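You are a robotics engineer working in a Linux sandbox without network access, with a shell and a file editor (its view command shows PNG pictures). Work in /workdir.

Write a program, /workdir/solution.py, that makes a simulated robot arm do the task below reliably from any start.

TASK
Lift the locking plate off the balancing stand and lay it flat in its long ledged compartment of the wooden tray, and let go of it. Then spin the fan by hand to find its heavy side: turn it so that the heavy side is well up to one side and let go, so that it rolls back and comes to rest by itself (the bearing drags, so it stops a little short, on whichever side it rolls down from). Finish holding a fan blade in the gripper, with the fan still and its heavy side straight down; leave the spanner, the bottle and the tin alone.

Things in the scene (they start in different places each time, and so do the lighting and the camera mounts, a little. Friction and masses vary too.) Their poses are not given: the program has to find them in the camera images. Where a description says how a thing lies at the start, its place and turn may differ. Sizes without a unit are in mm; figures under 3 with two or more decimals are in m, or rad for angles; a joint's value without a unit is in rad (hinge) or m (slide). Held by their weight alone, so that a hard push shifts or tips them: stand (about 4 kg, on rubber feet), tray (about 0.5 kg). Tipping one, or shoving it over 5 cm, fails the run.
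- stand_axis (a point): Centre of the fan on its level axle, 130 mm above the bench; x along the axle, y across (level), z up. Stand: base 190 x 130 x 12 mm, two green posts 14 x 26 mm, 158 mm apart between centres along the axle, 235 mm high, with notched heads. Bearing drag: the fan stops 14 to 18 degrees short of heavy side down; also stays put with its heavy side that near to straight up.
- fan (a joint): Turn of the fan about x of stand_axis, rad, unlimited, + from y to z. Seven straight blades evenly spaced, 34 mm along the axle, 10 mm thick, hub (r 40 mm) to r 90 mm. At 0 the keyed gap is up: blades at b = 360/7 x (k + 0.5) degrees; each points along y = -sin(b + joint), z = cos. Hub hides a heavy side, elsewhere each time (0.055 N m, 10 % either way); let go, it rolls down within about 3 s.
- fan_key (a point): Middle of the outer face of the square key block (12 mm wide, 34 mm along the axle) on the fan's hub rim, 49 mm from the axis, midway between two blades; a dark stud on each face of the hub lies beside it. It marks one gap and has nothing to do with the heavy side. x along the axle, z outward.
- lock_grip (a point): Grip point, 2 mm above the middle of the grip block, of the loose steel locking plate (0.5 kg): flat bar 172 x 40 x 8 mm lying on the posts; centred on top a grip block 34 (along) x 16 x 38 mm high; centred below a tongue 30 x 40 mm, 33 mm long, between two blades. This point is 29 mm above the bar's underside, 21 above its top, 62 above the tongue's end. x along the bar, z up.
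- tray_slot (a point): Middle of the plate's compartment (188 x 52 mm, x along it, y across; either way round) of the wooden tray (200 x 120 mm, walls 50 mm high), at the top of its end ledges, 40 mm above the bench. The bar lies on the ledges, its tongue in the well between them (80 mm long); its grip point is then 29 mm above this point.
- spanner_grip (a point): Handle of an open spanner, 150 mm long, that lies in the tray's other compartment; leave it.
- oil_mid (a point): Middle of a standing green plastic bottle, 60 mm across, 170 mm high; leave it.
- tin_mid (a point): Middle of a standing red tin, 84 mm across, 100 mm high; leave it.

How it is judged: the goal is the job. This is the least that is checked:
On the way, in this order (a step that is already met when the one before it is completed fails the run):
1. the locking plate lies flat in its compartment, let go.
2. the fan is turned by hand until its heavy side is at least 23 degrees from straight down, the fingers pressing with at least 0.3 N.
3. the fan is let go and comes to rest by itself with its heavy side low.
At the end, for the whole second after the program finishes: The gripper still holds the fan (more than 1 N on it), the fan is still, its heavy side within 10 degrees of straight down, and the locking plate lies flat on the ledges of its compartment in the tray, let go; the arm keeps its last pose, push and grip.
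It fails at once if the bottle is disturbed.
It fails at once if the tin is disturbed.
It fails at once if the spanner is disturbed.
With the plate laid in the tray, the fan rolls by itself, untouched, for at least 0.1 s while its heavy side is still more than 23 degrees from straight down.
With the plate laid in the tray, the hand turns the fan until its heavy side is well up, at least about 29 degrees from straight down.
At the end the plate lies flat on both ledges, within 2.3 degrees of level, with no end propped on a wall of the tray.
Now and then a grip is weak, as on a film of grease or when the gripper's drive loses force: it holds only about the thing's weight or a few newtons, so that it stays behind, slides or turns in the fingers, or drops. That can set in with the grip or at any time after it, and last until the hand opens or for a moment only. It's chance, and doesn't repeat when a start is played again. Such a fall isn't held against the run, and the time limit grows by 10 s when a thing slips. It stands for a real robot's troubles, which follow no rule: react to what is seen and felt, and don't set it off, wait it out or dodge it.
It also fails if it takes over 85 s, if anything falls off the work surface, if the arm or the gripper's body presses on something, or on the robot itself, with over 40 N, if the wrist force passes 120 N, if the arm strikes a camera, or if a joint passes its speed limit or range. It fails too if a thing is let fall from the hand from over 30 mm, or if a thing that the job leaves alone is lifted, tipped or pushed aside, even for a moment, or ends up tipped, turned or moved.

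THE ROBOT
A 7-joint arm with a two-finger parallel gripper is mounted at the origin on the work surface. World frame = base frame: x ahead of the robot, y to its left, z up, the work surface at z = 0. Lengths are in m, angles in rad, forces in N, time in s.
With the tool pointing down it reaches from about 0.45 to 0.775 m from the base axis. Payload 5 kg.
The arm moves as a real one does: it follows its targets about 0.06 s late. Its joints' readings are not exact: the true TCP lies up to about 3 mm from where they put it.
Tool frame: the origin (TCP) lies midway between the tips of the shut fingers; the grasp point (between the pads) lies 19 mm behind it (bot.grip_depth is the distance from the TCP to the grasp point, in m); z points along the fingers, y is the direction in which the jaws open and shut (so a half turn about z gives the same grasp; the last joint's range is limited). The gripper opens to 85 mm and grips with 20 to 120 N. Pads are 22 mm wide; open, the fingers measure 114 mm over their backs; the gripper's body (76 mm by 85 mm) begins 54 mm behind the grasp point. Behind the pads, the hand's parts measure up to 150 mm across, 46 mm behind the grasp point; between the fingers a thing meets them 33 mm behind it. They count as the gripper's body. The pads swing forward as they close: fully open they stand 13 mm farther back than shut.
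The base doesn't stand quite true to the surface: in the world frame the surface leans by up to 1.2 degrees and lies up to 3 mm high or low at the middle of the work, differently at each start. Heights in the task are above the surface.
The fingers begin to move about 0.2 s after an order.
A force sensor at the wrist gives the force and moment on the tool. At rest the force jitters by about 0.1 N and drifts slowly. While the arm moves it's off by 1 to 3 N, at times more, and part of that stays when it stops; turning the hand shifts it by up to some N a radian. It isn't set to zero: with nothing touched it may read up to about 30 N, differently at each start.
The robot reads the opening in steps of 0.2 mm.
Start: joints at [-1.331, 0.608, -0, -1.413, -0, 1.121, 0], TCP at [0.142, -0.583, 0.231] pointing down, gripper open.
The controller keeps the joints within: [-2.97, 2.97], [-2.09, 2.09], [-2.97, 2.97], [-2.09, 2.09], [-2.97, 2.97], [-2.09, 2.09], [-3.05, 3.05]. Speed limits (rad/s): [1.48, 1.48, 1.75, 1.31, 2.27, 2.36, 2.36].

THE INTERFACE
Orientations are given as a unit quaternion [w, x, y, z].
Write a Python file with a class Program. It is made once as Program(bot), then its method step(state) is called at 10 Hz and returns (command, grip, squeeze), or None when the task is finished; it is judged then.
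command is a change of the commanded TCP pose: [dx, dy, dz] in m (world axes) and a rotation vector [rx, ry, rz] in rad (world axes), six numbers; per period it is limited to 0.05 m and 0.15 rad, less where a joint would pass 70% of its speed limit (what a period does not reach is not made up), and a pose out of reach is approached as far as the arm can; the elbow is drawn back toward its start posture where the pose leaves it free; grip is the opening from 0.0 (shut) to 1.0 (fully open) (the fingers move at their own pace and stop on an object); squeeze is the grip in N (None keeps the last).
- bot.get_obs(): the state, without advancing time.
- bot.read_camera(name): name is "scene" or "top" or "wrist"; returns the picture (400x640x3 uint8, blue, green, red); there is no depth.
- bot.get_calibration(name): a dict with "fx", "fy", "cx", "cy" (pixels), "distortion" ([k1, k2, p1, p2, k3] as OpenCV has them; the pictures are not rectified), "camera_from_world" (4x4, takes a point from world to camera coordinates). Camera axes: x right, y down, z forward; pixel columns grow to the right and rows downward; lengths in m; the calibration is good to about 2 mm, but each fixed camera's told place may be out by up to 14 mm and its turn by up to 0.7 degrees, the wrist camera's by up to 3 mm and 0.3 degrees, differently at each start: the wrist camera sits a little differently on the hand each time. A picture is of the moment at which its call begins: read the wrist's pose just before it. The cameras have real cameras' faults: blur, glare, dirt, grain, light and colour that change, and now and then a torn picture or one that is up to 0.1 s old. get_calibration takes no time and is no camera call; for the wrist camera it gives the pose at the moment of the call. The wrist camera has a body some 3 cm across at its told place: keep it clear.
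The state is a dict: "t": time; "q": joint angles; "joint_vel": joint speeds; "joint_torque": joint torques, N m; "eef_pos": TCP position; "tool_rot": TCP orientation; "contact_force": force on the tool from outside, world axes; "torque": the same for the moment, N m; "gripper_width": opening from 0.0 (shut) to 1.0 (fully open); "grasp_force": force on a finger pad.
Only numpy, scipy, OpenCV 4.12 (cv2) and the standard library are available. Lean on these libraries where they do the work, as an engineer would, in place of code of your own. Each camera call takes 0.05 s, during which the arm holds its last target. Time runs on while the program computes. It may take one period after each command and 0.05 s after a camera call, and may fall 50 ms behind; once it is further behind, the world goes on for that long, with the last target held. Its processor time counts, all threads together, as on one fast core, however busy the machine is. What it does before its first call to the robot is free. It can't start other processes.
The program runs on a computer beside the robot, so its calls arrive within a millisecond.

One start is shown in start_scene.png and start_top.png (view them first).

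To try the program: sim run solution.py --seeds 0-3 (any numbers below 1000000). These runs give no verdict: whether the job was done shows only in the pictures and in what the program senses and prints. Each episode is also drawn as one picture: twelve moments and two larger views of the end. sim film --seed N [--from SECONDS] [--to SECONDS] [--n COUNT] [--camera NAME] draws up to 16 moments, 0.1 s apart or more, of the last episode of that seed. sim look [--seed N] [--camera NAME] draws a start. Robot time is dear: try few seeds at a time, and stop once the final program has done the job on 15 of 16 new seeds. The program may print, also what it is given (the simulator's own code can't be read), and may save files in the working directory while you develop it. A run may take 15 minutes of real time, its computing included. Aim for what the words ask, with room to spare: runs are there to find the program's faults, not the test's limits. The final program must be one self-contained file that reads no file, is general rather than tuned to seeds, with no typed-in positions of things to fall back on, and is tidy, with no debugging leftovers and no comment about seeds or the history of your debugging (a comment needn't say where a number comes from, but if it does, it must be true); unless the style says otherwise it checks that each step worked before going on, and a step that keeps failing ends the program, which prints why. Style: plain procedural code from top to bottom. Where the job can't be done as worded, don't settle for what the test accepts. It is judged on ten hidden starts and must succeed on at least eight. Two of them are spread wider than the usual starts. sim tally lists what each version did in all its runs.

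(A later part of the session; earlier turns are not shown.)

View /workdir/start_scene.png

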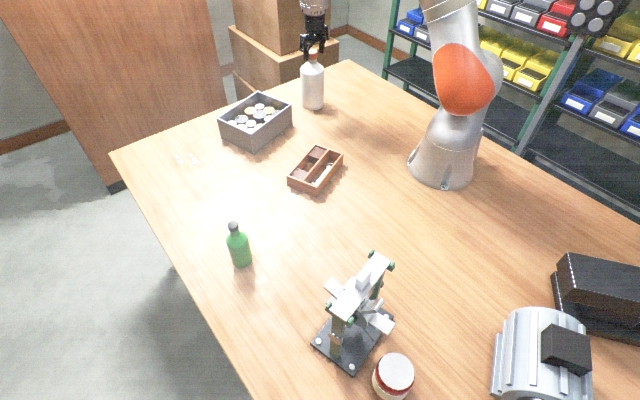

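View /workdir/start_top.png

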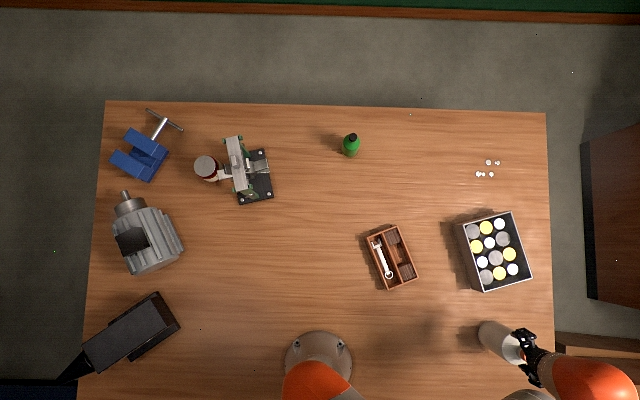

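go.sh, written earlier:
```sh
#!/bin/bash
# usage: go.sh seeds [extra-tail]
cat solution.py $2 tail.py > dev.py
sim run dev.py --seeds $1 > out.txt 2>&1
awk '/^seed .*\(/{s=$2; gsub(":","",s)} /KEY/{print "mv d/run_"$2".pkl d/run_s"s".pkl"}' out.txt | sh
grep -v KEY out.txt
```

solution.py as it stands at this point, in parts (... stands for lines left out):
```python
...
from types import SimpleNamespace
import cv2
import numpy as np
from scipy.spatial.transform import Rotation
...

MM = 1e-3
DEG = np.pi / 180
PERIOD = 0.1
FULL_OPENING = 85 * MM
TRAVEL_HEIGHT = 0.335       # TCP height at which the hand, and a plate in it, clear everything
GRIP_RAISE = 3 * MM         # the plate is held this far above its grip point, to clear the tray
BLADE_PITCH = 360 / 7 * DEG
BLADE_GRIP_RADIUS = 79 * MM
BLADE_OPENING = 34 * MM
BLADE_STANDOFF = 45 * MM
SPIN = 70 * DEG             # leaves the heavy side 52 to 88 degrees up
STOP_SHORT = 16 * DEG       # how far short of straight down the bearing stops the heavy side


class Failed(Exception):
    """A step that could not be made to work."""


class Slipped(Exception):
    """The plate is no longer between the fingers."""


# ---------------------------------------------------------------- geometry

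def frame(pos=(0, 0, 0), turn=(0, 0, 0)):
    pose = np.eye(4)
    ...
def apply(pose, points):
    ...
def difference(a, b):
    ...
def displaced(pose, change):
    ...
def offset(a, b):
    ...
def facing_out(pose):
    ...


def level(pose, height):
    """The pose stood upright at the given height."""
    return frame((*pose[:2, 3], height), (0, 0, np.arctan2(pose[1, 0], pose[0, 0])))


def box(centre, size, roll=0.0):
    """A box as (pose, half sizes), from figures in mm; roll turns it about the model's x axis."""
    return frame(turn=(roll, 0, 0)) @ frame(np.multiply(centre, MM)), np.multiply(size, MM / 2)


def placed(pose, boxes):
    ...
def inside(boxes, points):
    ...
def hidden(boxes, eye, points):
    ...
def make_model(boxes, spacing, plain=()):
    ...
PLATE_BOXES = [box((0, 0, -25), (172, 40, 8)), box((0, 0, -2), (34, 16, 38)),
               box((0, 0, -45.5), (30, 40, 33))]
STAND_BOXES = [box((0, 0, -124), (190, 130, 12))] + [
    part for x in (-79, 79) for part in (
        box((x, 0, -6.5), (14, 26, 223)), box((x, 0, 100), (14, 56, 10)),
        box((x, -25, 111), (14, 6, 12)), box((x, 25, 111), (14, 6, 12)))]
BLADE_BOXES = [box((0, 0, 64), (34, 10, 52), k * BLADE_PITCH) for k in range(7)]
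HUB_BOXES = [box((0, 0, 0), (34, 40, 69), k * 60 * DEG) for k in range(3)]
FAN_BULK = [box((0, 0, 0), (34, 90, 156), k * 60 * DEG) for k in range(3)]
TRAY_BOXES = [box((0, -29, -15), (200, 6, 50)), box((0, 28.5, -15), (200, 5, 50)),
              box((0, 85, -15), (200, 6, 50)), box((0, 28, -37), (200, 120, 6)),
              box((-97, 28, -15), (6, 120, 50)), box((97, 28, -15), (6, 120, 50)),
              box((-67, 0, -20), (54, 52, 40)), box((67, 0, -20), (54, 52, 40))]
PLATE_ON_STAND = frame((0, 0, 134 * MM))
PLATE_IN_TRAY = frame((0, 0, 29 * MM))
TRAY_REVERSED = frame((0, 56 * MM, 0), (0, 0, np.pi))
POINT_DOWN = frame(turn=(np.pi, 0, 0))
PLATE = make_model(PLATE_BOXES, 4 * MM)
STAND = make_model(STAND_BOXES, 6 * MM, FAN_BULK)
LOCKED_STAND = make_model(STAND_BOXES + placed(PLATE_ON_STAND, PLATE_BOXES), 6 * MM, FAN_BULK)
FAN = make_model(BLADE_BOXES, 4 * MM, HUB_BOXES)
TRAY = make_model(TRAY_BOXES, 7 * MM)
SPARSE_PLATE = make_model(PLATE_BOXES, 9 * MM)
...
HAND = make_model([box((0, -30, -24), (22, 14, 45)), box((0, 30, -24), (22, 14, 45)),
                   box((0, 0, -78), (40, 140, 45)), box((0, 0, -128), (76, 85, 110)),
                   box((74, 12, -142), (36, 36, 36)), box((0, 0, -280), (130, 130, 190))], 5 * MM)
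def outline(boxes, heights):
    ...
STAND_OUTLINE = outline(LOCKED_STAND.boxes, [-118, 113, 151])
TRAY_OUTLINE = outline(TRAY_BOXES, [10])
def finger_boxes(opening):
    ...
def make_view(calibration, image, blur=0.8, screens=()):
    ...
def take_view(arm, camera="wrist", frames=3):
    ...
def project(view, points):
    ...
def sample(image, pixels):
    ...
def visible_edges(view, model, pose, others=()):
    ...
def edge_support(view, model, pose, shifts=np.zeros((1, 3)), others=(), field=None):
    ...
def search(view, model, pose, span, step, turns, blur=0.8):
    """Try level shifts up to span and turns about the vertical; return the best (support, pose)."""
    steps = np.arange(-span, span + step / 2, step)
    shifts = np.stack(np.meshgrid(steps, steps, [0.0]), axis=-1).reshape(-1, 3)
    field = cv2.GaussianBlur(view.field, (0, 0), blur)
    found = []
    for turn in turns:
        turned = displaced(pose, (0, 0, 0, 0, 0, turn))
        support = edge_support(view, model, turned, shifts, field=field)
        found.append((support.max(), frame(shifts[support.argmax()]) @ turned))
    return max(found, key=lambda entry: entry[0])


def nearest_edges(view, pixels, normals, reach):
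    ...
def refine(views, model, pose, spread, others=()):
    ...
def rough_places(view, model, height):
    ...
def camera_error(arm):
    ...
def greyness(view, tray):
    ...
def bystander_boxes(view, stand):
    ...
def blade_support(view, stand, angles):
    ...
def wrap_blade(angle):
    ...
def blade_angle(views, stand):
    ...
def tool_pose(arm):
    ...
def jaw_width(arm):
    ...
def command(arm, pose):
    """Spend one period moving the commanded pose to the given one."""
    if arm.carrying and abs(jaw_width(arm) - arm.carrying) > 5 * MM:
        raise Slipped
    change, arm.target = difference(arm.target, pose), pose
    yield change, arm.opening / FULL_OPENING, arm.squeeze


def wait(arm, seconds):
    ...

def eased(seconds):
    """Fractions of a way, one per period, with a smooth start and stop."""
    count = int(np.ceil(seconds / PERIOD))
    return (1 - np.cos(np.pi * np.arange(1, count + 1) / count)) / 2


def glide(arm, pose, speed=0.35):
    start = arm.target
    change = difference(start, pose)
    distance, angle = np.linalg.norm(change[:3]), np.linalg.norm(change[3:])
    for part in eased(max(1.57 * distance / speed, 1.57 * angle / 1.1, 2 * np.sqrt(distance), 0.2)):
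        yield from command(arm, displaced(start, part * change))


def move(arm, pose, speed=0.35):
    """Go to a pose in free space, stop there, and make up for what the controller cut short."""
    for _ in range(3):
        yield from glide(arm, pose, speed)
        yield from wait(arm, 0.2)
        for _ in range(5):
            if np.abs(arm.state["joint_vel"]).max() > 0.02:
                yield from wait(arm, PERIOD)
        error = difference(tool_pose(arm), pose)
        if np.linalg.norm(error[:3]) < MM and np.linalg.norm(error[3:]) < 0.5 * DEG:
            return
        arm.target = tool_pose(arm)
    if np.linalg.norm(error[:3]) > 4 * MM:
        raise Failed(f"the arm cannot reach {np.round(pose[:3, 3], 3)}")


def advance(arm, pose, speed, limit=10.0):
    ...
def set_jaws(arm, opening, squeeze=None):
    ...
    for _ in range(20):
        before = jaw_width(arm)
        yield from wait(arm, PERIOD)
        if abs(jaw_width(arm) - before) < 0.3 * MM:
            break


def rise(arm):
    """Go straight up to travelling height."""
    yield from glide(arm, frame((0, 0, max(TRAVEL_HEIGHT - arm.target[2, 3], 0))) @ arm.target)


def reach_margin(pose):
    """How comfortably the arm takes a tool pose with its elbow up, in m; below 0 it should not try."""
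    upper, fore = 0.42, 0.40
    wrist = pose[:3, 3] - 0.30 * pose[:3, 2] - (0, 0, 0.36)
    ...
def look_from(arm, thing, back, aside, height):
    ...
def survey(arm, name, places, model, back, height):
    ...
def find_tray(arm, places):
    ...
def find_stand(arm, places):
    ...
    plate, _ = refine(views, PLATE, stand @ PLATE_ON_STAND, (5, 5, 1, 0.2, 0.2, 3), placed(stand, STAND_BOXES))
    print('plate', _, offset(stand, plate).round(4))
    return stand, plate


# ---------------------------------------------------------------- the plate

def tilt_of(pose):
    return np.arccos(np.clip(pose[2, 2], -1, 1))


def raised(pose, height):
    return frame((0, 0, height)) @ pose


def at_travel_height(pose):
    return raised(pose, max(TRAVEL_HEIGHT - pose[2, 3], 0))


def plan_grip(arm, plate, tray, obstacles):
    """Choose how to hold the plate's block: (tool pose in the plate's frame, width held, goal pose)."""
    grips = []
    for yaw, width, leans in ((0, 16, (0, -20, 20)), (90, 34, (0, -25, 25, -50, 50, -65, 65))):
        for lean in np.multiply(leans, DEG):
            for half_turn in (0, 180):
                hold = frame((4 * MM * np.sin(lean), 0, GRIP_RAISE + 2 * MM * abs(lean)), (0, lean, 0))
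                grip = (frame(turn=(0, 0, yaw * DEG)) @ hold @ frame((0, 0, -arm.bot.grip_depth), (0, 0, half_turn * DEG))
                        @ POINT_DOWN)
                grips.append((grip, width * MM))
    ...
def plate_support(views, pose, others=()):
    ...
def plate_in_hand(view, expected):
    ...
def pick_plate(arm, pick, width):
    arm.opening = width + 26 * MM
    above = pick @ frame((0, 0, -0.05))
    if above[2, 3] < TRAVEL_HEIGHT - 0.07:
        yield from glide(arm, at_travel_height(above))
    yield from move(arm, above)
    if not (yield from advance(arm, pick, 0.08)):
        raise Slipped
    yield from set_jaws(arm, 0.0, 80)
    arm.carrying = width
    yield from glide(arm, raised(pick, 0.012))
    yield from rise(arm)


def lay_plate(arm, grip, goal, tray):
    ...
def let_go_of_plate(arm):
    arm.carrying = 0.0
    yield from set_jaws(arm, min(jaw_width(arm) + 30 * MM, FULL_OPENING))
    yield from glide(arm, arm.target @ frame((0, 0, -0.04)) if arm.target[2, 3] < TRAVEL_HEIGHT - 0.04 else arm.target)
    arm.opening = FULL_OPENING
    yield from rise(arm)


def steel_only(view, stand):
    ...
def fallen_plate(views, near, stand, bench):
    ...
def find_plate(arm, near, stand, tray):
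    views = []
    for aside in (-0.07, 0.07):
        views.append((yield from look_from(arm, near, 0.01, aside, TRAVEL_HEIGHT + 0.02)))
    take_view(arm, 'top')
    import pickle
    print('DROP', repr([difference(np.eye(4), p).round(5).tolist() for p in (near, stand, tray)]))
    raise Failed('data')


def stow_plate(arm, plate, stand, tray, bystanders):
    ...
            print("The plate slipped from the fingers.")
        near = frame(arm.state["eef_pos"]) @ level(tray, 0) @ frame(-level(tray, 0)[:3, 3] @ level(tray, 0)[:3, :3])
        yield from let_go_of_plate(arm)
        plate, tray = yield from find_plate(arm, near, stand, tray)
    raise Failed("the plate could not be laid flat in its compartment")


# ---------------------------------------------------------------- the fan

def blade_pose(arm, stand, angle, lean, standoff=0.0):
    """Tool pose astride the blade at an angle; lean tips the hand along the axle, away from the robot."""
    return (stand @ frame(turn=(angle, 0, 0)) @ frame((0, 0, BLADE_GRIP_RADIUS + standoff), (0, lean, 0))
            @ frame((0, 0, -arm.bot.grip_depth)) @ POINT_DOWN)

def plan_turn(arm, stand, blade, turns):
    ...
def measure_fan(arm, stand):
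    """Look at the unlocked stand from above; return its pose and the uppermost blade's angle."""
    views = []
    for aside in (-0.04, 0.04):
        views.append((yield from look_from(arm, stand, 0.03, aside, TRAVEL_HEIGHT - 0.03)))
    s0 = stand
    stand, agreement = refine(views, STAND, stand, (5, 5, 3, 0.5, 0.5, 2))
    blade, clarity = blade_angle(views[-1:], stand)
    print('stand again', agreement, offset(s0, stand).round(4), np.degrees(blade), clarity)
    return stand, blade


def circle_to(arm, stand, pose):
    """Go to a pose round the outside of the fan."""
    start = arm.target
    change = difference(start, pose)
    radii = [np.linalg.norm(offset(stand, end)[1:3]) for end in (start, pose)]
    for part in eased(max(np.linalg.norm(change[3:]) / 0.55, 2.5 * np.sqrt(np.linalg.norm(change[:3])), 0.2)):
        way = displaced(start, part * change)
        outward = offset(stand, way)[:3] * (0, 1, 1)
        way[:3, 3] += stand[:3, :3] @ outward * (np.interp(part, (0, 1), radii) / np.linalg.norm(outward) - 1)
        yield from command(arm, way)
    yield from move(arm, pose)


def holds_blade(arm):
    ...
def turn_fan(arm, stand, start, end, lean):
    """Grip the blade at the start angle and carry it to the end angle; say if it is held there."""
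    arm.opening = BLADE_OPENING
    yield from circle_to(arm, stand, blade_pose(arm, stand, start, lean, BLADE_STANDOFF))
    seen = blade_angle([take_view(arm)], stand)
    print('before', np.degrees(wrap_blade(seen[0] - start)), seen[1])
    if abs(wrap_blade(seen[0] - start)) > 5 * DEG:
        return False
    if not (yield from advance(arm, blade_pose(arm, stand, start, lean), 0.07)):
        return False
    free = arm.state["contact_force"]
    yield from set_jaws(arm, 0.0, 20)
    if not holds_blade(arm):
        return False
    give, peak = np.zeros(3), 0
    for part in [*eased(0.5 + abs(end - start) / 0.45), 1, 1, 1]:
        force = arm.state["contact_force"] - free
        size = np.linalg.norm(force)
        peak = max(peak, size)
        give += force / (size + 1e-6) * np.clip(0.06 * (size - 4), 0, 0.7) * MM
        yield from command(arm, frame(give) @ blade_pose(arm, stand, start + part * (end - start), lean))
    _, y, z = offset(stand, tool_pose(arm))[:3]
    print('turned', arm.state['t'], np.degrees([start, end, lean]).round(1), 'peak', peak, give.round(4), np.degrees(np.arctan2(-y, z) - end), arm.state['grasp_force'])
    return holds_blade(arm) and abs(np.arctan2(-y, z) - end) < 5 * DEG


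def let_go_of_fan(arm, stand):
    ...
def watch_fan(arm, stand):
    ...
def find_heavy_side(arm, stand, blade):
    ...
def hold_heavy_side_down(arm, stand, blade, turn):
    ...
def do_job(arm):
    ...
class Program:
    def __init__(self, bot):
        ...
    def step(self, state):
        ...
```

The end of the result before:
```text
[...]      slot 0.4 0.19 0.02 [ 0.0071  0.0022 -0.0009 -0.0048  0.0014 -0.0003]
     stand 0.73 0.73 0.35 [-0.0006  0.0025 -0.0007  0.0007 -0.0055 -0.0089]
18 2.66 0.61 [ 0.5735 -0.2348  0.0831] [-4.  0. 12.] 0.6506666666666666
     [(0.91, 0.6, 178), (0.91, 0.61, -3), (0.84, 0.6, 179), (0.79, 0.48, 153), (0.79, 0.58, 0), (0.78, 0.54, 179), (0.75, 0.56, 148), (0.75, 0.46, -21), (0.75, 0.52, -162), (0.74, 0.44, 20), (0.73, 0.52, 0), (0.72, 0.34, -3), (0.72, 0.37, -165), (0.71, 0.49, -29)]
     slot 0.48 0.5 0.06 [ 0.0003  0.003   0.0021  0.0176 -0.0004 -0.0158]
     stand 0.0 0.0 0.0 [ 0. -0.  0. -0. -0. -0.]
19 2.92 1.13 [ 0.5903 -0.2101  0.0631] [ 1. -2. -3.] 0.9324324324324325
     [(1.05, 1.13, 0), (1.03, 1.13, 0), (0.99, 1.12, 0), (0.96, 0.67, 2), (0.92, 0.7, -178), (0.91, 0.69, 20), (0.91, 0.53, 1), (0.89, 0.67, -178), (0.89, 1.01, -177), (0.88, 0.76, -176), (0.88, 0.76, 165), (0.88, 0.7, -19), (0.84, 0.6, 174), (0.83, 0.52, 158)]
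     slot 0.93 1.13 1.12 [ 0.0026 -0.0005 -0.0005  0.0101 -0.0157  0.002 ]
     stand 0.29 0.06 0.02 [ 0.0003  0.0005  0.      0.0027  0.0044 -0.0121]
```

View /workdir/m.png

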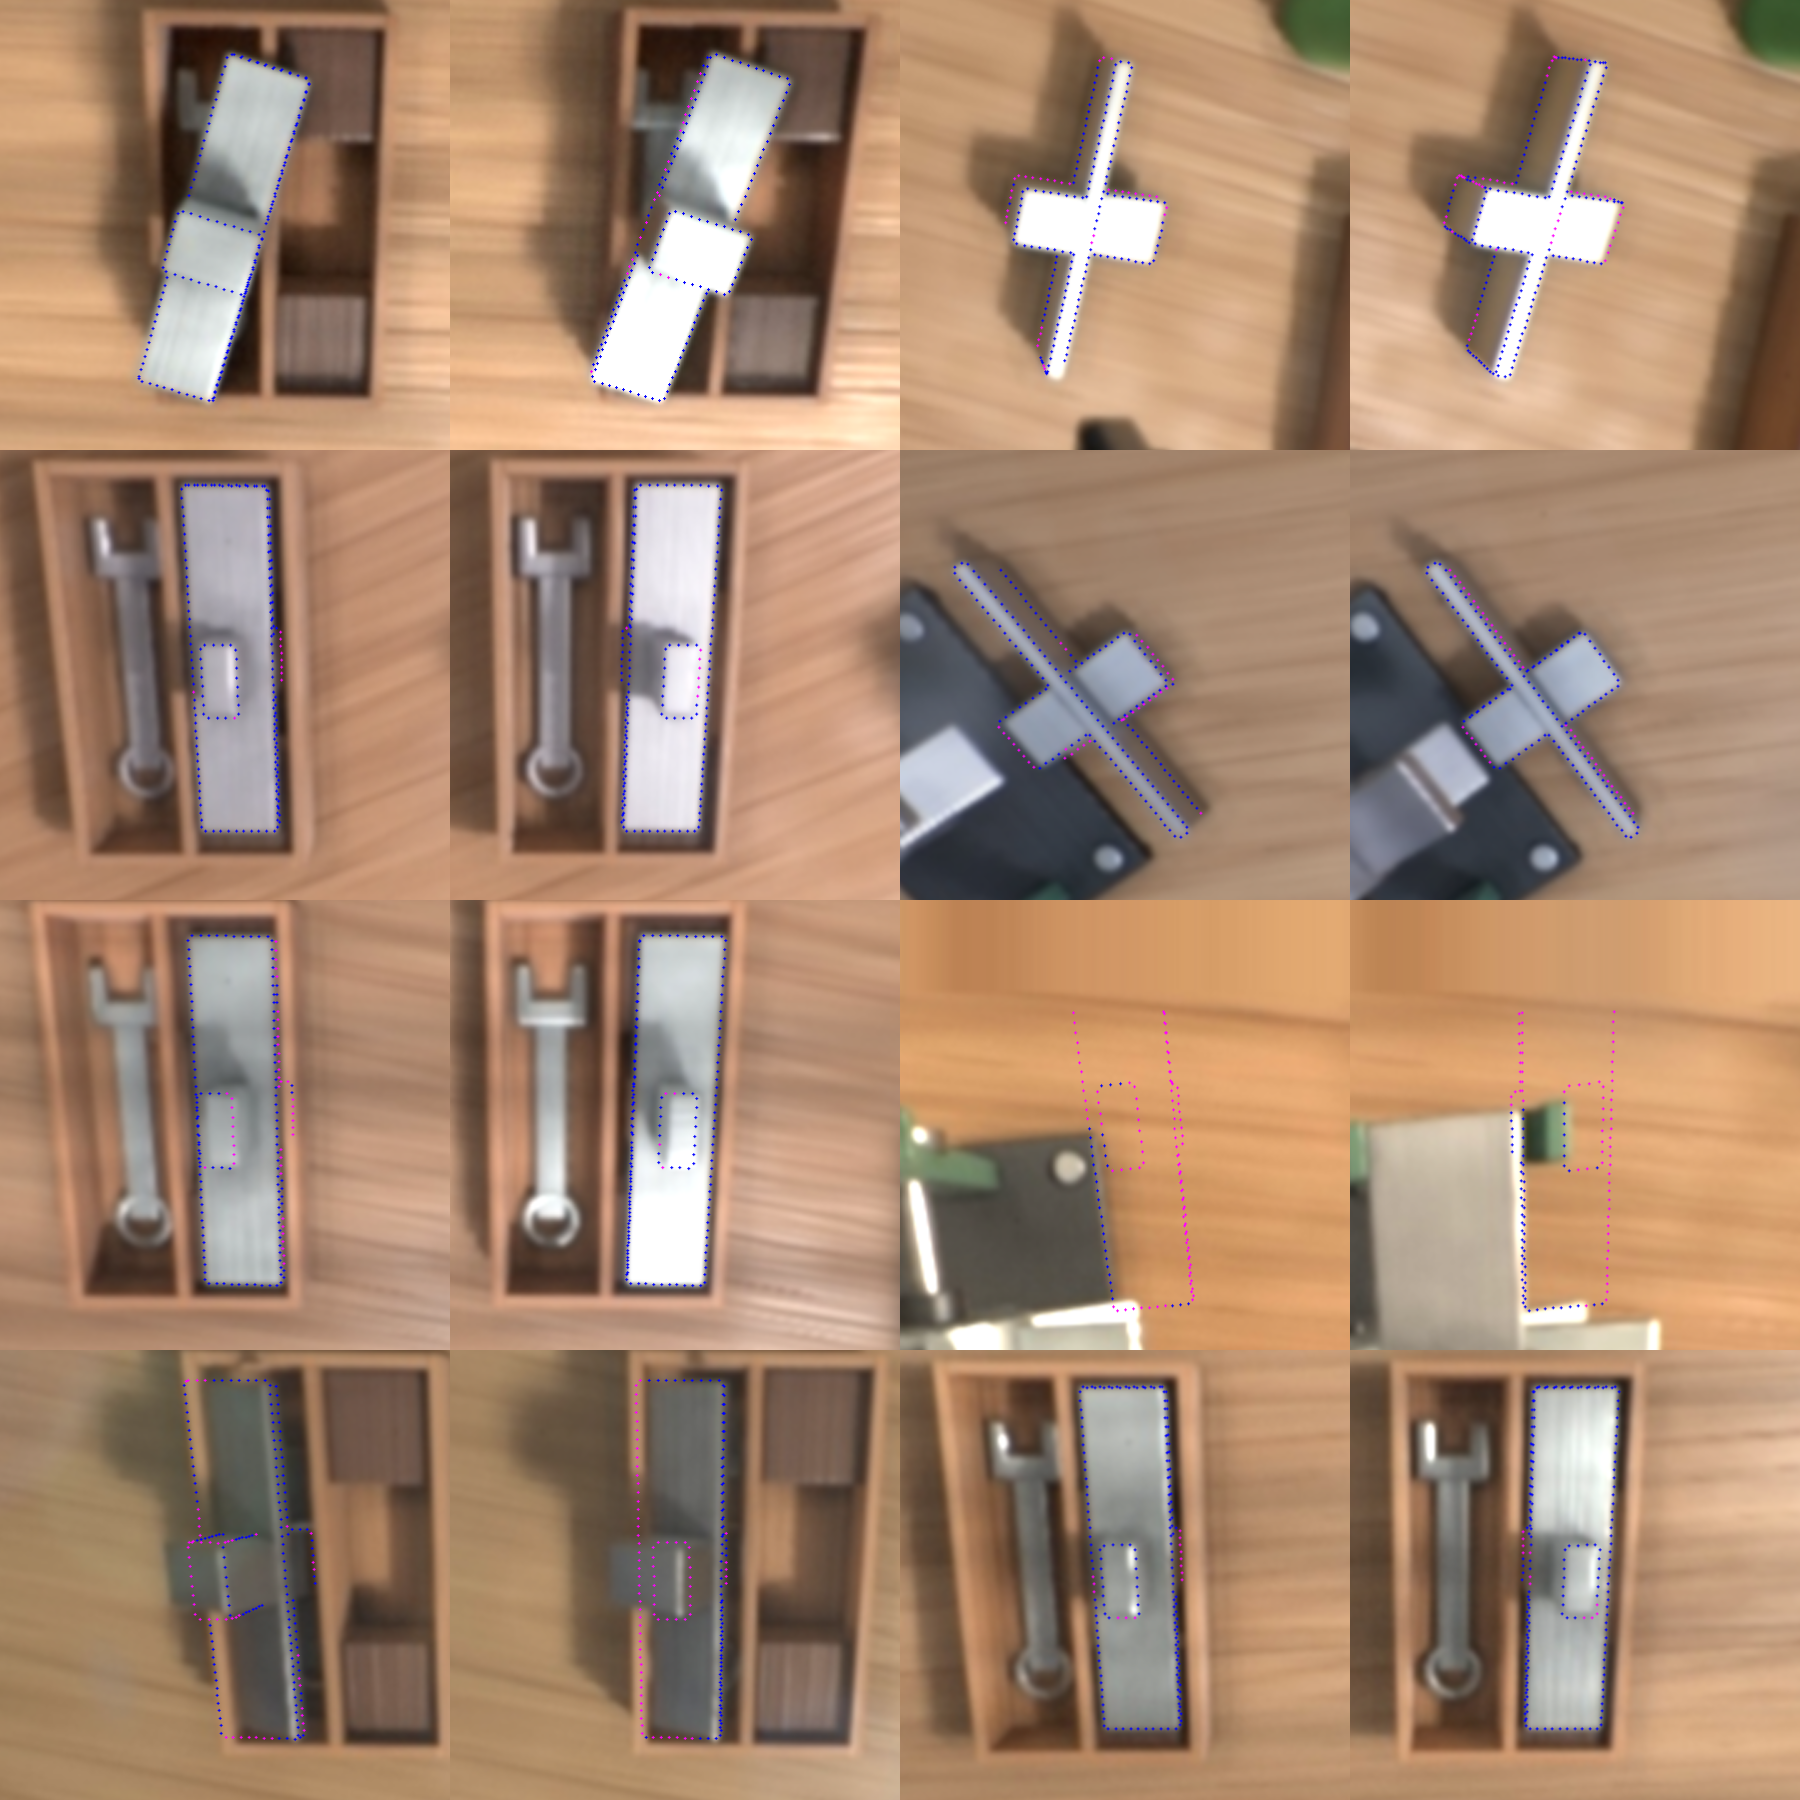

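```bash
cd /workdir; python3 - <<'E'
s=open('solution.py').read()
def rep(a,b):
    global s
    assert s.count(a)==1,a
    s=s.replace(a,b)
def between(a,b,new):
    global s
    i=s.index(a);j=s.index(b,i);s=s[:i]+new+s[j:]

rep('''    steps = np.arange(-span, span + step / 2, step)
    shifts = np.stack(np.meshgrid(steps, steps, [0.0]), axis=-1).reshape(-1, 3)
''','''    shifts = lattice(*(np.arange(-half, half + step / 2, step) for half in np.broadcast_to(span, 2)), [0.0])
''')
rep('''def box(centre''','''def raised(pose, height):
    return frame((0, 0, height)) @ pose


def tilt_of(pose):
    return np.arccos(np.clip(pose[2, 2], -1, 1))


def lattice(xs, ys, zs):
    return np.stack(np.meshgrid(xs, ys, zs), axis=-1).reshape(-1, 3)


def box(centre''')
rep('''def rise(arm):
    """Go straight up to travelling height."""
    yield from glide(arm, frame((0, 0, max(TRAVEL_HEIGHT - arm.target[2, 3], 0))) @ arm.target)
''','''def at_travel_height(pose):
    return raised(pose, max(TRAVEL_HEIGHT - pose[2, 3], 0))


def rise(arm):
    yield from glide(arm, at_travel_height(arm.target))
''')
rep('''def glide(arm, pose, speed=0.35):
    start = arm.target
    change = difference(start, pose)
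    distance, angle = np.linalg.norm(change[:3]), np.linalg.norm(change[3:])
    for part in eased(max(1.57 * distance / speed, 1.57 * angle / 1.1, 2 * np.sqrt(distance), 0.2)):
''','''def pace(change):
    """Eased fractions for a change of pose, slow enough for the joints."""
    distance, angle = np.linalg.norm(change[:3]), np.linalg.norm(change[3:])
    return eased(max(distance / 0.22, angle / 0.6, 2 * np.sqrt(distance), 2 * PERIOD))


def glide(arm, pose):
    start = arm.target
    change = difference(start, pose)
    for part in pace(change):
''')
rep("def move(arm, pose, speed=0.35):","def move(arm, pose):")
rep("glide(arm, pose, speed)","glide(arm, pose)")
rep("eased(max(np.linalg.norm(change[3:]) / 0.55, 2.5 * np.sqrt(np.linalg.norm(change[:3])), 0.2))","pace(1.2 * change)")

between("def tilt_of(pose):\n    return np.arccos(np.clip(pose[2, 2], -1, 1))\n\n\ndef raised","# ---------------------------------------------------------------- the fan",'''def block_grips(arm):
    """Ways to hold the grip block, as (tool pose in the plate's frame, width between the pads)."""
    grips = []
    for yaw, width, leans in ((0, 16 * MM, (0, -20, 20)), (90, 34 * MM, (0, -25, 25, -45, 45, -60, 60))):
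        for lean in np.multiply(leans, DEG):
            hold = frame(turn=(0, 0, yaw * DEG)) @ frame(
                (5 * MM * np.sin(lean), 0, GRIP_RAISE + 2 * MM * abs(lean)), (0, lean, 0))
            grips += [(hold @ frame((0, 0, -arm.bot.grip_depth), (0, 0, turn)) @ POINT_DOWN, width)
                      for turn in (0, np.pi)]
    return grips


def plan_grip(arm, plate, tray, obstacles):
    """The most upright grip that is in reach and clear at both ends: (grip, width, plate's pose in the tray)."""
    plans = []
    for grip, width in block_grips(arm):
        for slot in (PLATE_IN_TRAY, PLATE_IN_TRAY @ frame(turn=(0, 0, np.pi))):
            pick, put = plate @ grip, tray @ slot @ grip
            tilts = [tilt_of(pose @ POINT_DOWN) for pose in (pick, put)]
            if max(tilts) > 70 * DEG:
                continue
            low = [pose @ frame((0, 0, back)) for pose in (pick, put) for back in (0, -0.05)]
            low += [raised(pose, height) for pose in low[1::2] for height in (0.06, 0.12) if pose[2, 3] < 0.2]
            across = difference(at_travel_height(pick), at_travel_height(put))
            high = [displaced(at_travel_height(pick), part * across) for part in np.linspace(0, 1, 5)]
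            margin = min(reach_margin(pose) for pose in low + high)
            cost = sum(tilts) + 10 * width + 0.2 * np.linalg.norm(across[3:]) + 40 * max(-margin, 0)
            if margin > -0.03:
                plans.append((cost, low, grip, width, slot))
    for _, low, *plan in sorted(plans, key=lambda entry: entry[0]):
        if not inside(obstacles, np.vstack([apply(pose, HAND.points) for pose in low])).any():
            print('grip', _, offset(POINT_DOWN, plan[0]), plan[1])
            return plan
    raise Failed("the plate lies where the hand cannot take it and set it upright")


def low_route(start, end, grip, obstacles):
    """Poses, one per period, that cross to a lower pose and sink as early as the obstacles allow."""
    load = np.vstack([HAND.points[::3], apply(np.linalg.inv(grip), SPARSE_PLATE.points)])
    padded = [(at, half + 20 * MM) for at, half in obstacles]
    sink = difference(start, end) * (0, 0, 1, 0, 0, 0)
    across = difference(start, end) - sink
    across_parts, sink_parts = pace(across), pace(1.3 * sink)
    for delay in [*range(4, len(across_parts), 3), len(across_parts)]:
        steps = np.arange(max(len(across_parts), delay + len(sink_parts)))
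        route = [displaced(start, a * across + s * sink) for a, s in zip(
            across_parts.take(steps, mode="clip"), np.r_[0, sink_parts].take(steps + 1 - delay, mode="clip"))]
        if not inside(padded, np.vstack([apply(pose, load) for pose in route[delay::2]])).any():
            break
    print('route', delay, len(across_parts), len(route))
    return route


def plate_support(views, pose, others=()):
    return np.mean([edge_support(view, PLATE, pose, others=others)[0] for view in views])


def plate_in_hand(arm, view, grip):
    """The held plate's pose by sight; it may have slid or turned between the pads."""
    tool = tool_pose(arm)
    expected = tool @ np.linalg.inv(grip)
    pose, agreement = refine([view], PLATE, expected, (5, 5, 4, 1, 2, 1))
    print('in hand', agreement, offset(expected, pose), plate_support([view], pose))
    if agreement > 0.78:
        return pose
    pads = tool @ frame((0, 0, -arm.bot.grip_depth))
    shifts = lattice(np.arange(-9, 10, 1.5), [0], np.arange(-3, 31, 1.5)) * MM @ tool[:3, :3].T
    found = []
    for turn in np.arange(-36, 37, 3) * DEG:
        turned = pads @ frame(turn=(0, turn, 0)) @ np.linalg.inv(pads) @ expected
        support = edge_support(view, PLATE, turned, shifts)
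        found.append((support.max(), frame(shifts[support.argmax()]) @ turned))
    shifted, better = refine([view], PLATE, max(found, key=lambda entry: entry[0])[1], (3, 3, 3, 1, 3, 1))
    print('in hand wide', better, offset(expected, shifted), plate_support([view], shifted))
    return shifted if better > agreement + 0.08 else pose


def pick_plate(arm, pick, width):
    """Grip the block and lift the plate to travelling height."""
    arm.opening = width + 26 * MM
    above = pick @ frame((0, 0, -0.05))
    if above[2, 3] < TRAVEL_HEIGHT - 0.07:
        yield from move(arm, at_travel_height(above))
    yield from move(arm, above)
    for back, speed in ((-0.01, 0.08), (0, 0.03)):
        if not (yield from advance(arm, pick @ frame((0, 0, back)), speed)):
            raise Missed("the fingers met something on the way to the plate")
    yield from set_jaws(arm, 0.0, PLATE_SQUEEZE)
    arm.carrying = width
    yield from glide(arm, raised(pick, 0.012))
    yield from rise(arm)


def lay_plate(arm, grip, tray, slot, obstacles):
    """Carry the plate over its compartment, aim by sight, and lower it until the ledges bear it."""
    put = tray @ slot @ grip
    for pose in low_route(arm.target, raised(put, 0.075), grip, obstacles):
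        yield from command(arm, pose)
    for _ in range(2):
        yield from move(arm, raised(put, 0.075))
        view = take_view(arm)
        plate = plate_in_hand(arm, view, grip)
        grip = np.linalg.inv(plate) @ tool_pose(arm)
        tray, _ = refine([view], TRAY, tray, (3, 3, 1, 0.2, 0.2, 1), placed(plate, PLATE_BOXES))
        put = tray @ slot @ grip
        yield from glide(arm, raised(put, 0.05))
        for height, speed in ((14 * MM, 0.06), (2.5 * MM, 0.03), (-5 * MM, 0.005)):
            if not (yield from advance(arm, raised(put, height), speed, limit=3.5 + 40 * speed)):
                break
        print('touch', arm.state['t'], offset(put, tool_pose(arm)))
        if arm.target[2, 3] - put[2, 3] < 4 * MM:
            break
        print("The plate touched down too high.")


def let_go_of_plate(arm, width):
    """Open, and back away along the fingers."""
    arm.carrying, arm.target = 0.0, tool_pose(arm)
    yield from set_jaws(arm, width + 26 * MM)
    if arm.target[2, 3] < TRAVEL_HEIGHT - 0.03:
        yield from glide(arm, arm.target @ frame((0, 0, -0.05)))
    arm.opening = FULL_OPENING


def steel_only(view, ignored=()):
    """A copy of the view with only the edges of grey things, weakened where the ignored boxes are."""
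    blueness = view.image[..., 0] / (view.image[..., 2] + 1)
    wood = np.median(blueness[:260:4, ::4])
    grey = np.clip((blueness - wood) / max(0.6 * (1 - wood), 0.05), 0, 1).astype(np.float32)
    keep = cv2.dilate(grey, np.ones((5, 5)))
    corners = lattice((-1, 1), (-1, 1), (-1, 1))
    for at, half in [*ignored, *view.screens]:
        cv2.fillConvexPoly(keep, cv2.convexHull(project(view, apply(at, corners * half)).astype(np.int32)), 0.3)
    return SimpleNamespace(**{**vars(view), "field": view.field * keep[..., None]})


def lies_in_tray(views, tray):
    """Whether the views show the plate flat on the ledges."""
    views = [steel_only(view) for view in views]
    _, plate = search(views[0], PLATE, tray @ PLATE_IN_TRAY, 8 * MM, MM, np.arange(-3, 4) * DEG)
    plate, _ = refine(views, PLATE, plate, (3, 3, 4, 2, 3, 2), placed(tray, TRAY_BOXES))
    tray, _ = refine(views, TRAY, tray, (3, 3, 3, 0.3, 0.3, 1), placed(plate, PLATE_BOXES))
    error = offset(tray @ PLATE_IN_TRAY, plate) / ([MM] * 3 + [DEG] * 3)
    print('laid', error.round(1), plate_support(views, plate, placed(tray, TRAY_BOXES)))
    return (plate_support(views, plate, placed(tray, TRAY_BOXES)) > 0.4
            and np.all(np.abs(error) < (10, 8, 3.5, 6, 1.8, 5)))


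def search_plate(views, near, span, floor):
    """Search the views for the plate lying any way up on a floor near a place; return (support, pose)."""
    from_bar = frame((0, 0, 25 * MM))
    guesses = []
    for view in views:
        for roll, height in ((0, 0.045), (90, 0.022), (-90, 0.022), (45, 0.045), (-45, 0.045)):
            start = frame((*near[:2, 3], floor + height), (roll * DEG, 0, 0)) @ from_bar
            support, pose = search(view, SPARSE_PLATE, start, span, 5 * MM, np.arange(-90, 90, 6) * DEG, blur=1.5)
            guesses.append((support, level(pose @ np.linalg.inv(from_bar), floor + 0.035)))
    places = []
    for _, place in sorted(guesses, key=lambda entry: -entry[0]):
        if all(np.linalg.norm(offset(place, other) * (20, 40, 0, 0, 0, 5)) > 1 for other in places):
            places.append(place)
    fields = [cv2.GaussianBlur(view.field, (0, 0), 1.2) for view in views]
    found = []
    for place in places[:3]:
        shifts = lattice(np.arange(-24, 25, 4), np.arange(-18, 19, 3), np.arange(-21, 50, 7)) * MM @ place[:3, :3].T
        for roll in np.arange(-180, 180, 22.5) * DEG:
            for pitch in np.array([-22, -11, 0, 11, 22]) * DEG:
                pose = place @ frame(turn=(0, pitch, 0)) @ frame(turn=(roll, 0, 0)) @ from_bar
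                support = sum(edge_support(view, SPARSE_PLATE, pose, shifts, field=field)
                              for view, field in zip(views, fields))
                found.append((support.max(), frame(shifts[support.argmax()]) @ pose))
    fits = []
    for _, pose in sorted(found, key=lambda entry: -entry[0])[:14]:
        on_its_side = abs(pose[2, 1]) > 0.999 and pose[2, 3] < floor + 0.03
        pose, _ = refine(views, PLATE, pose, (10, 10, 10, 1, 1, 10) if on_its_side else (10, 10, 10, 15, 10, 10))
        fits.append((plate_support(views, pose) + 0.1 * on_its_side, pose))
    return max(fits, key=lambda entry: entry[0])


def find_plate(arm, last, stand, tray):
    """Look round below the hand; return the poses of the plate (None if it lies in the tray) and the tray."""
    below = level(tray, 0)
    below[:2, 3] = arm.target[:2, 3]
    for back in (0.01, 0.15, -0.12):
        views = []
        for aside in (-0.07, 0.07):
            views.append((yield from look_from(arm, below, back, aside, TRAVEL_HEIGHT + 0.02)))
        _, shifted = search(views[0], TRAY, tray, 0.025, 2.5 * MM, np.arange(-9, 10, 3) * DEG)
        shifted, agreement = refine(views, TRAY, shifted, (5, 5, 1, 0.2, 0.2, 3))
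        print('tray after', agreement, offset(tray, shifted))
        if agreement > 0.55 and np.linalg.norm(difference(tray, below)[:2]) < 0.25:
            tray = shifted
        if lies_in_tray(views, tray):
            return None, tray
        grey = [steel_only(view) for view in views]
        plate, _ = refine(views, PLATE, last, (5, 5, 3, 3, 3, 3))
        print('last', plate_support(grey, plate), offset(last, plate))
        if plate_support(grey, plate) > 0.68:
            return plate, tray
        bench = (tray[2, 3] - 0.04 + stand[2, 3] - 0.13) / 2
        finds = [search_plate([steel_only(view, placed(stand, STAND.boxes)) for view in views],
                              below @ frame((-back, 0, 0)), (0.15, 0.3), bench)]
        if finds[0][0] < 0.7:
            finds.append(search_plate(grey, stand, 0.06, stand[2, 3] + 0.07))
        support, plate = max(finds, key=lambda entry: entry[0])
        print('found', arm.state['t'], [(f[0], f[1][:3, 3], np.degrees(Rotation.from_matrix(f[1][:3, :3]).as_euler('xyz'))) for f in finds])
        if support > 0.55:
            return plate, tray
    raise Failed("the plate was lost from the fingers and cannot be seen")


def stow_plate(arm, plate, stand, tray, bystanders):
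    """Move the plate to its compartment, taking it up again from wherever it may slip."""
    for _ in range(4):
        standing = [*bystanders, *placed(stand, STAND.boxes)]
        bench = placed(tray, [box((0, 0, -93), (3000, 3000, 100))])
        grip, width, slot = plan_grip(arm, plate, tray, [*standing, *bench, *placed(tray, TRAY_BOXES)])
        try:
            yield from pick_plate(arm, plate @ grip, width)
            yield from lay_plate(arm, grip, tray, slot, standing)
        except Missed as reason:
            print(f"Looking for the plate again: {reason}.")
            yield from let_go_of_plate(arm, width)
        else:
            yield from let_go_of_plate(arm, width)
            yield from move(arm, raised(arm.target, 0.05))
            if lies_in_tray([take_view(arm)], tray):
                return
        yield from rise(arm)
        plate, tray = yield from find_plate(arm, plate, stand, tray)
        if plate is None:
            return
    raise Failed("the plate could not be laid flat in its compartment")


''')
rep('''class Slipped(Exception):
    """The plate is no longer between the fingers."""''','''class Missed(Exception):
    """The plate was not gripped, or has slipped from the fingers."""''')
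rep("        raise Slipped\n",'        raise Missed("it is not between the fingers")\n')
rep("BLADE_PITCH = ","PLATE_SQUEEZE = 50\nBLADE_SQUEEZE = 20\nBLADE_PITCH = ")
rep("set_jaws(arm, 0.0, 20)","set_jaws(arm, 0.0, BLADE_SQUEEZE)")
rep('''    views = []
    for aside in (-0.04, 0.04):''','''    yield from rise(arm)
    views = []
    for aside in (-0.04, 0.04):''')
rep("stand, 0.03, aside, TRAVEL_HEIGHT - 0.03","stand, 0.03, aside, TRAVEL_HEIGHT - 0.02")
open('solution.py','w').write(s)
E
sed -i 's/>50/>35/; s/^LO,HI=.*/LO,HI=1.2,2.0/' inj.py
./go.sh 13 inj.py; ./go.sh 20-21 inj.py
```

```text
seed 13: ran (26.67 s, 4.28 s of it while the program computed)
  peaks (forces smoothed over 0.04 s; joint_speed as a share of its limit): {'wrist_N': 9.43, 'joint_speed': 0.7}
  printed:
    pads [-40.1  44.3]
    inject 1.77
    tray first 0.6962025316455697
    tray second 0.7632508833922261 [ 0.5943 -0.3155  0.0351  0.0057  0.0018  0.2889]
    grey [[np.float32(0.57411087), np.float32(0.5850756)], [np.float32(0.9919453), np.float32(0.9967716)]]
    stand first 0.7257383966244726
    stand second 0.7433414043583535 [0.6224 0.2385 0.1284 0.     0.0075 0.0013]
    plate 0.7594202898550725 [ 0.     -0.      0.134   0.0002 -0.0002  0.0008]
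    grip 0.23205362150123457 [ 0.     -0.      0.0157  0.      0.      0.    ] 0.016
    route 4 26 26
    Looking for the plate again: it is not between the fingers.
    tray after 0.7629179331306991 [ 0.001  -0.0005  0.0001 -0.0001  0.0002  0.0002]
    laid [-5.8 10.2  0.7  0.4 -0.2 -0.2] 0.0630011
    last 0.12254393100738525 [ 0.0004  0.0001  0.0004 -0.0065 -0.0026  0.0078]
    found 22.3667 [(np.float64(0.8785632252693176), array([0.5948, 0.109 , 0.016 ]), array([-89.4443,   1.1287,   8.0544]))]
    Stopped: the plate lies where the hand cannot take it and set it upright
seed 13 drawn, picture: /workdir/pics/film_42_13.png
1 run
seed 20: ran (58.52 s, 5.97 s of it while the program computed)
  peaks (forces smoothed over 0.04 s; joint_speed as a share of its limit): {'wrist_N': 8.55, 'joint_speed': 0.53}
  printed:
    pads [-41.7  42.7]
    inject 1.56
    tray first 0.7707006369426752
    tray second 0.7897526501766784 [ 0.573  -0.2082  0.0409 -0.0061 -0.0045 -0.1991]
    grey [[np.float32(0.55774385), np.float32(0.5801016)], [np.float32(1.0057619), np.float32(1.0208075)]]
    stand first 0.780373831775701
    stand second 0.7348484848484849 [ 0.4623  0.1161  0.1263  0.0047 -0.0137 -0.1885]
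    plate 0.7944785276073619 [-0.0001 -0.      0.134   0.     -0.0001 -0.001 ]
    grip 0.18724229200733078 [ 0.     -0.      0.0157  0.      0.      0.    ] 0.016
    route 4 16 17
    Looking for the plate again: it is not between the fingers.
    tray after 0.8173758865248227 [ 0.003  -0.0134 -0.0002  0.0006 -0.0007  0.115 ]
    laid [ 4.4  4.5 -1.   0.7 -0.3 -0. ] 0.13583905
    last 0.17763306200504303 [ 0.0022 -0.0004 -0.0005 -0.0053  0.0048 -0.011 ]
    found 21.2417 [(np.float64(1.1283979415893555), array([ 0.5407, -0.0772,  0.062 ]), array([ 0.5357, -1.3771,  5.8762]))]
    grip 0.23267007113114732 [ 0.     -0.      0.0157  0.      0.      0.    ] 0.016
    route 4 8 17
    in hand 0.9516129032258065 [-0.0003 -0.0004 -0.0001  0.0003  0.0015  0.0003] 1.1476166
    touch 34.775 [ 0.      0.     -0.0025  0.      0.     -0.    ]
    laid [ 0.1  1.5  0.6 -1.  -0.8  0. ] 1.16001
    stand again 0.7335164835164835 [ 0.0004  0.0001  0.0009 -0.0025  0.0019  0.0002] 17.950722831913556 0.29234466
    before -1.0477271667685226 0.47115967
    turned 48.9083 [-33.5  36.5   8. ] peak 8.290137624547652 [-0.0011 -0.0028  0.0026] 0.9714979596291536 21.039600670337677
    roll [  9.9  -1.1 -13.5 -20.2 -25.3  22.8  20.7  19.2  18.4  17.9  17.6  17.4  17.2  17.3  17.2  17.1] -8.0
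    before 0.5453486984844442 0.29312527
    turned 57.2167 [17.2  1.2  0. ] peak 6.616532891609258 [-0.0001 -0.0011 -0.0008] 1.3172817806192028 19.348829090595245
seed 21: ran (57.12 s, 5.32 s of it while the program computed)
  peaks (forces smoothed over 0.04 s; joint_speed as a share of its limit): {'wrist_N': 8.15, 'joint_speed': 0.62}
  printed:
    pads [-41.5  42.5]
    inject 1.9
    tray first 0.8343949044585988
    tray second 0.8080985915492958 [ 0.5421 -0.3241  0.0431 -0.0015  0.0032  0.2529]
    grey [[np.float32(0.50158876), np.float32(0.5276555)], [np.float32(0.91713715), np.float32(0.93476903)]]
    stand first 0.7412280701754386
    stand second 0.7254901960784313 [0.6585 0.045  0.1263 0.0042 0.0124 0.0824]
    plate 0.7884057971014493 [ 0.0001 -0.0001  0.134   0.0001 -0.0002  0.0013]
    grip 0.21101372144894026 [ 0.     -0.      0.0157  0.      0.      0.    ] 0.016
    route 4 18 18
    Looking for the plate again: it is not between the fingers.
    tray after 0.8705673758865248 [-0.001  -0.0016 -0.0001  0.0001  0.0002 -0.0212]
    laid [-7.3  9.2  0.9 -0.3  0.9  3.1] 0.13224661
    last 0.0 [ 0. -0.  0.  0.  0. -0.]
    found 21.0333 [(np.float64(1.1264755725860596), array([ 0.5251, -0.2738,  0.0756]), array([-0.0085, -0.2736, 12.4674]))]
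    grip 0.17254230550924862 [ 0.     -0.      0.0157  0.      0.      0.    ] 0.016
    route 4 5 17
    in hand 0.8307692307692308 [ 0.0009  0.0002  0.0004  0.003   0.0027 -0.0003] 0.9770455
    touch 34.675 [ 0.0001  0.      0.0017 -0.0002  0.0003 -0.0001]
    laid [-1.9 -1.7 -0.4  0.9  0.1  0. ] 1.130582
    stand again 0.7126436781609196 [ 0.0001  0.0009  0.0015 -0.0029  0.0047  0.    ] 18.39052127970992 0.21700129
    before -2.3361867209071345 0.31876805
    turned 47.7667 [-33.  37.   0.] peak 7.390991328040118 [-0.0002 -0.0017  0.0023] 0.23995033574027183 21.13994389772415
    roll [ 10.8  -2.1 -13.3 -19.8 -25.2  23.4  21.   19.8  18.6  14.   13.4  13.1  13.1  13.1  13.7] -9.0
    before 4.045549672544684 0.29749325
    turned 55.8167 [13.1 -2.9  0. ] peak 5.939745160131867 [ 0.0002 -0.0007 -0.0004] 0.8433893490922804 19.492077827453613
seed 20 drawn, picture: /workdir/pics/film_44_20.png
seed 21 drawn, picture: /workdir/pics/film_44_21.png
2 run
```

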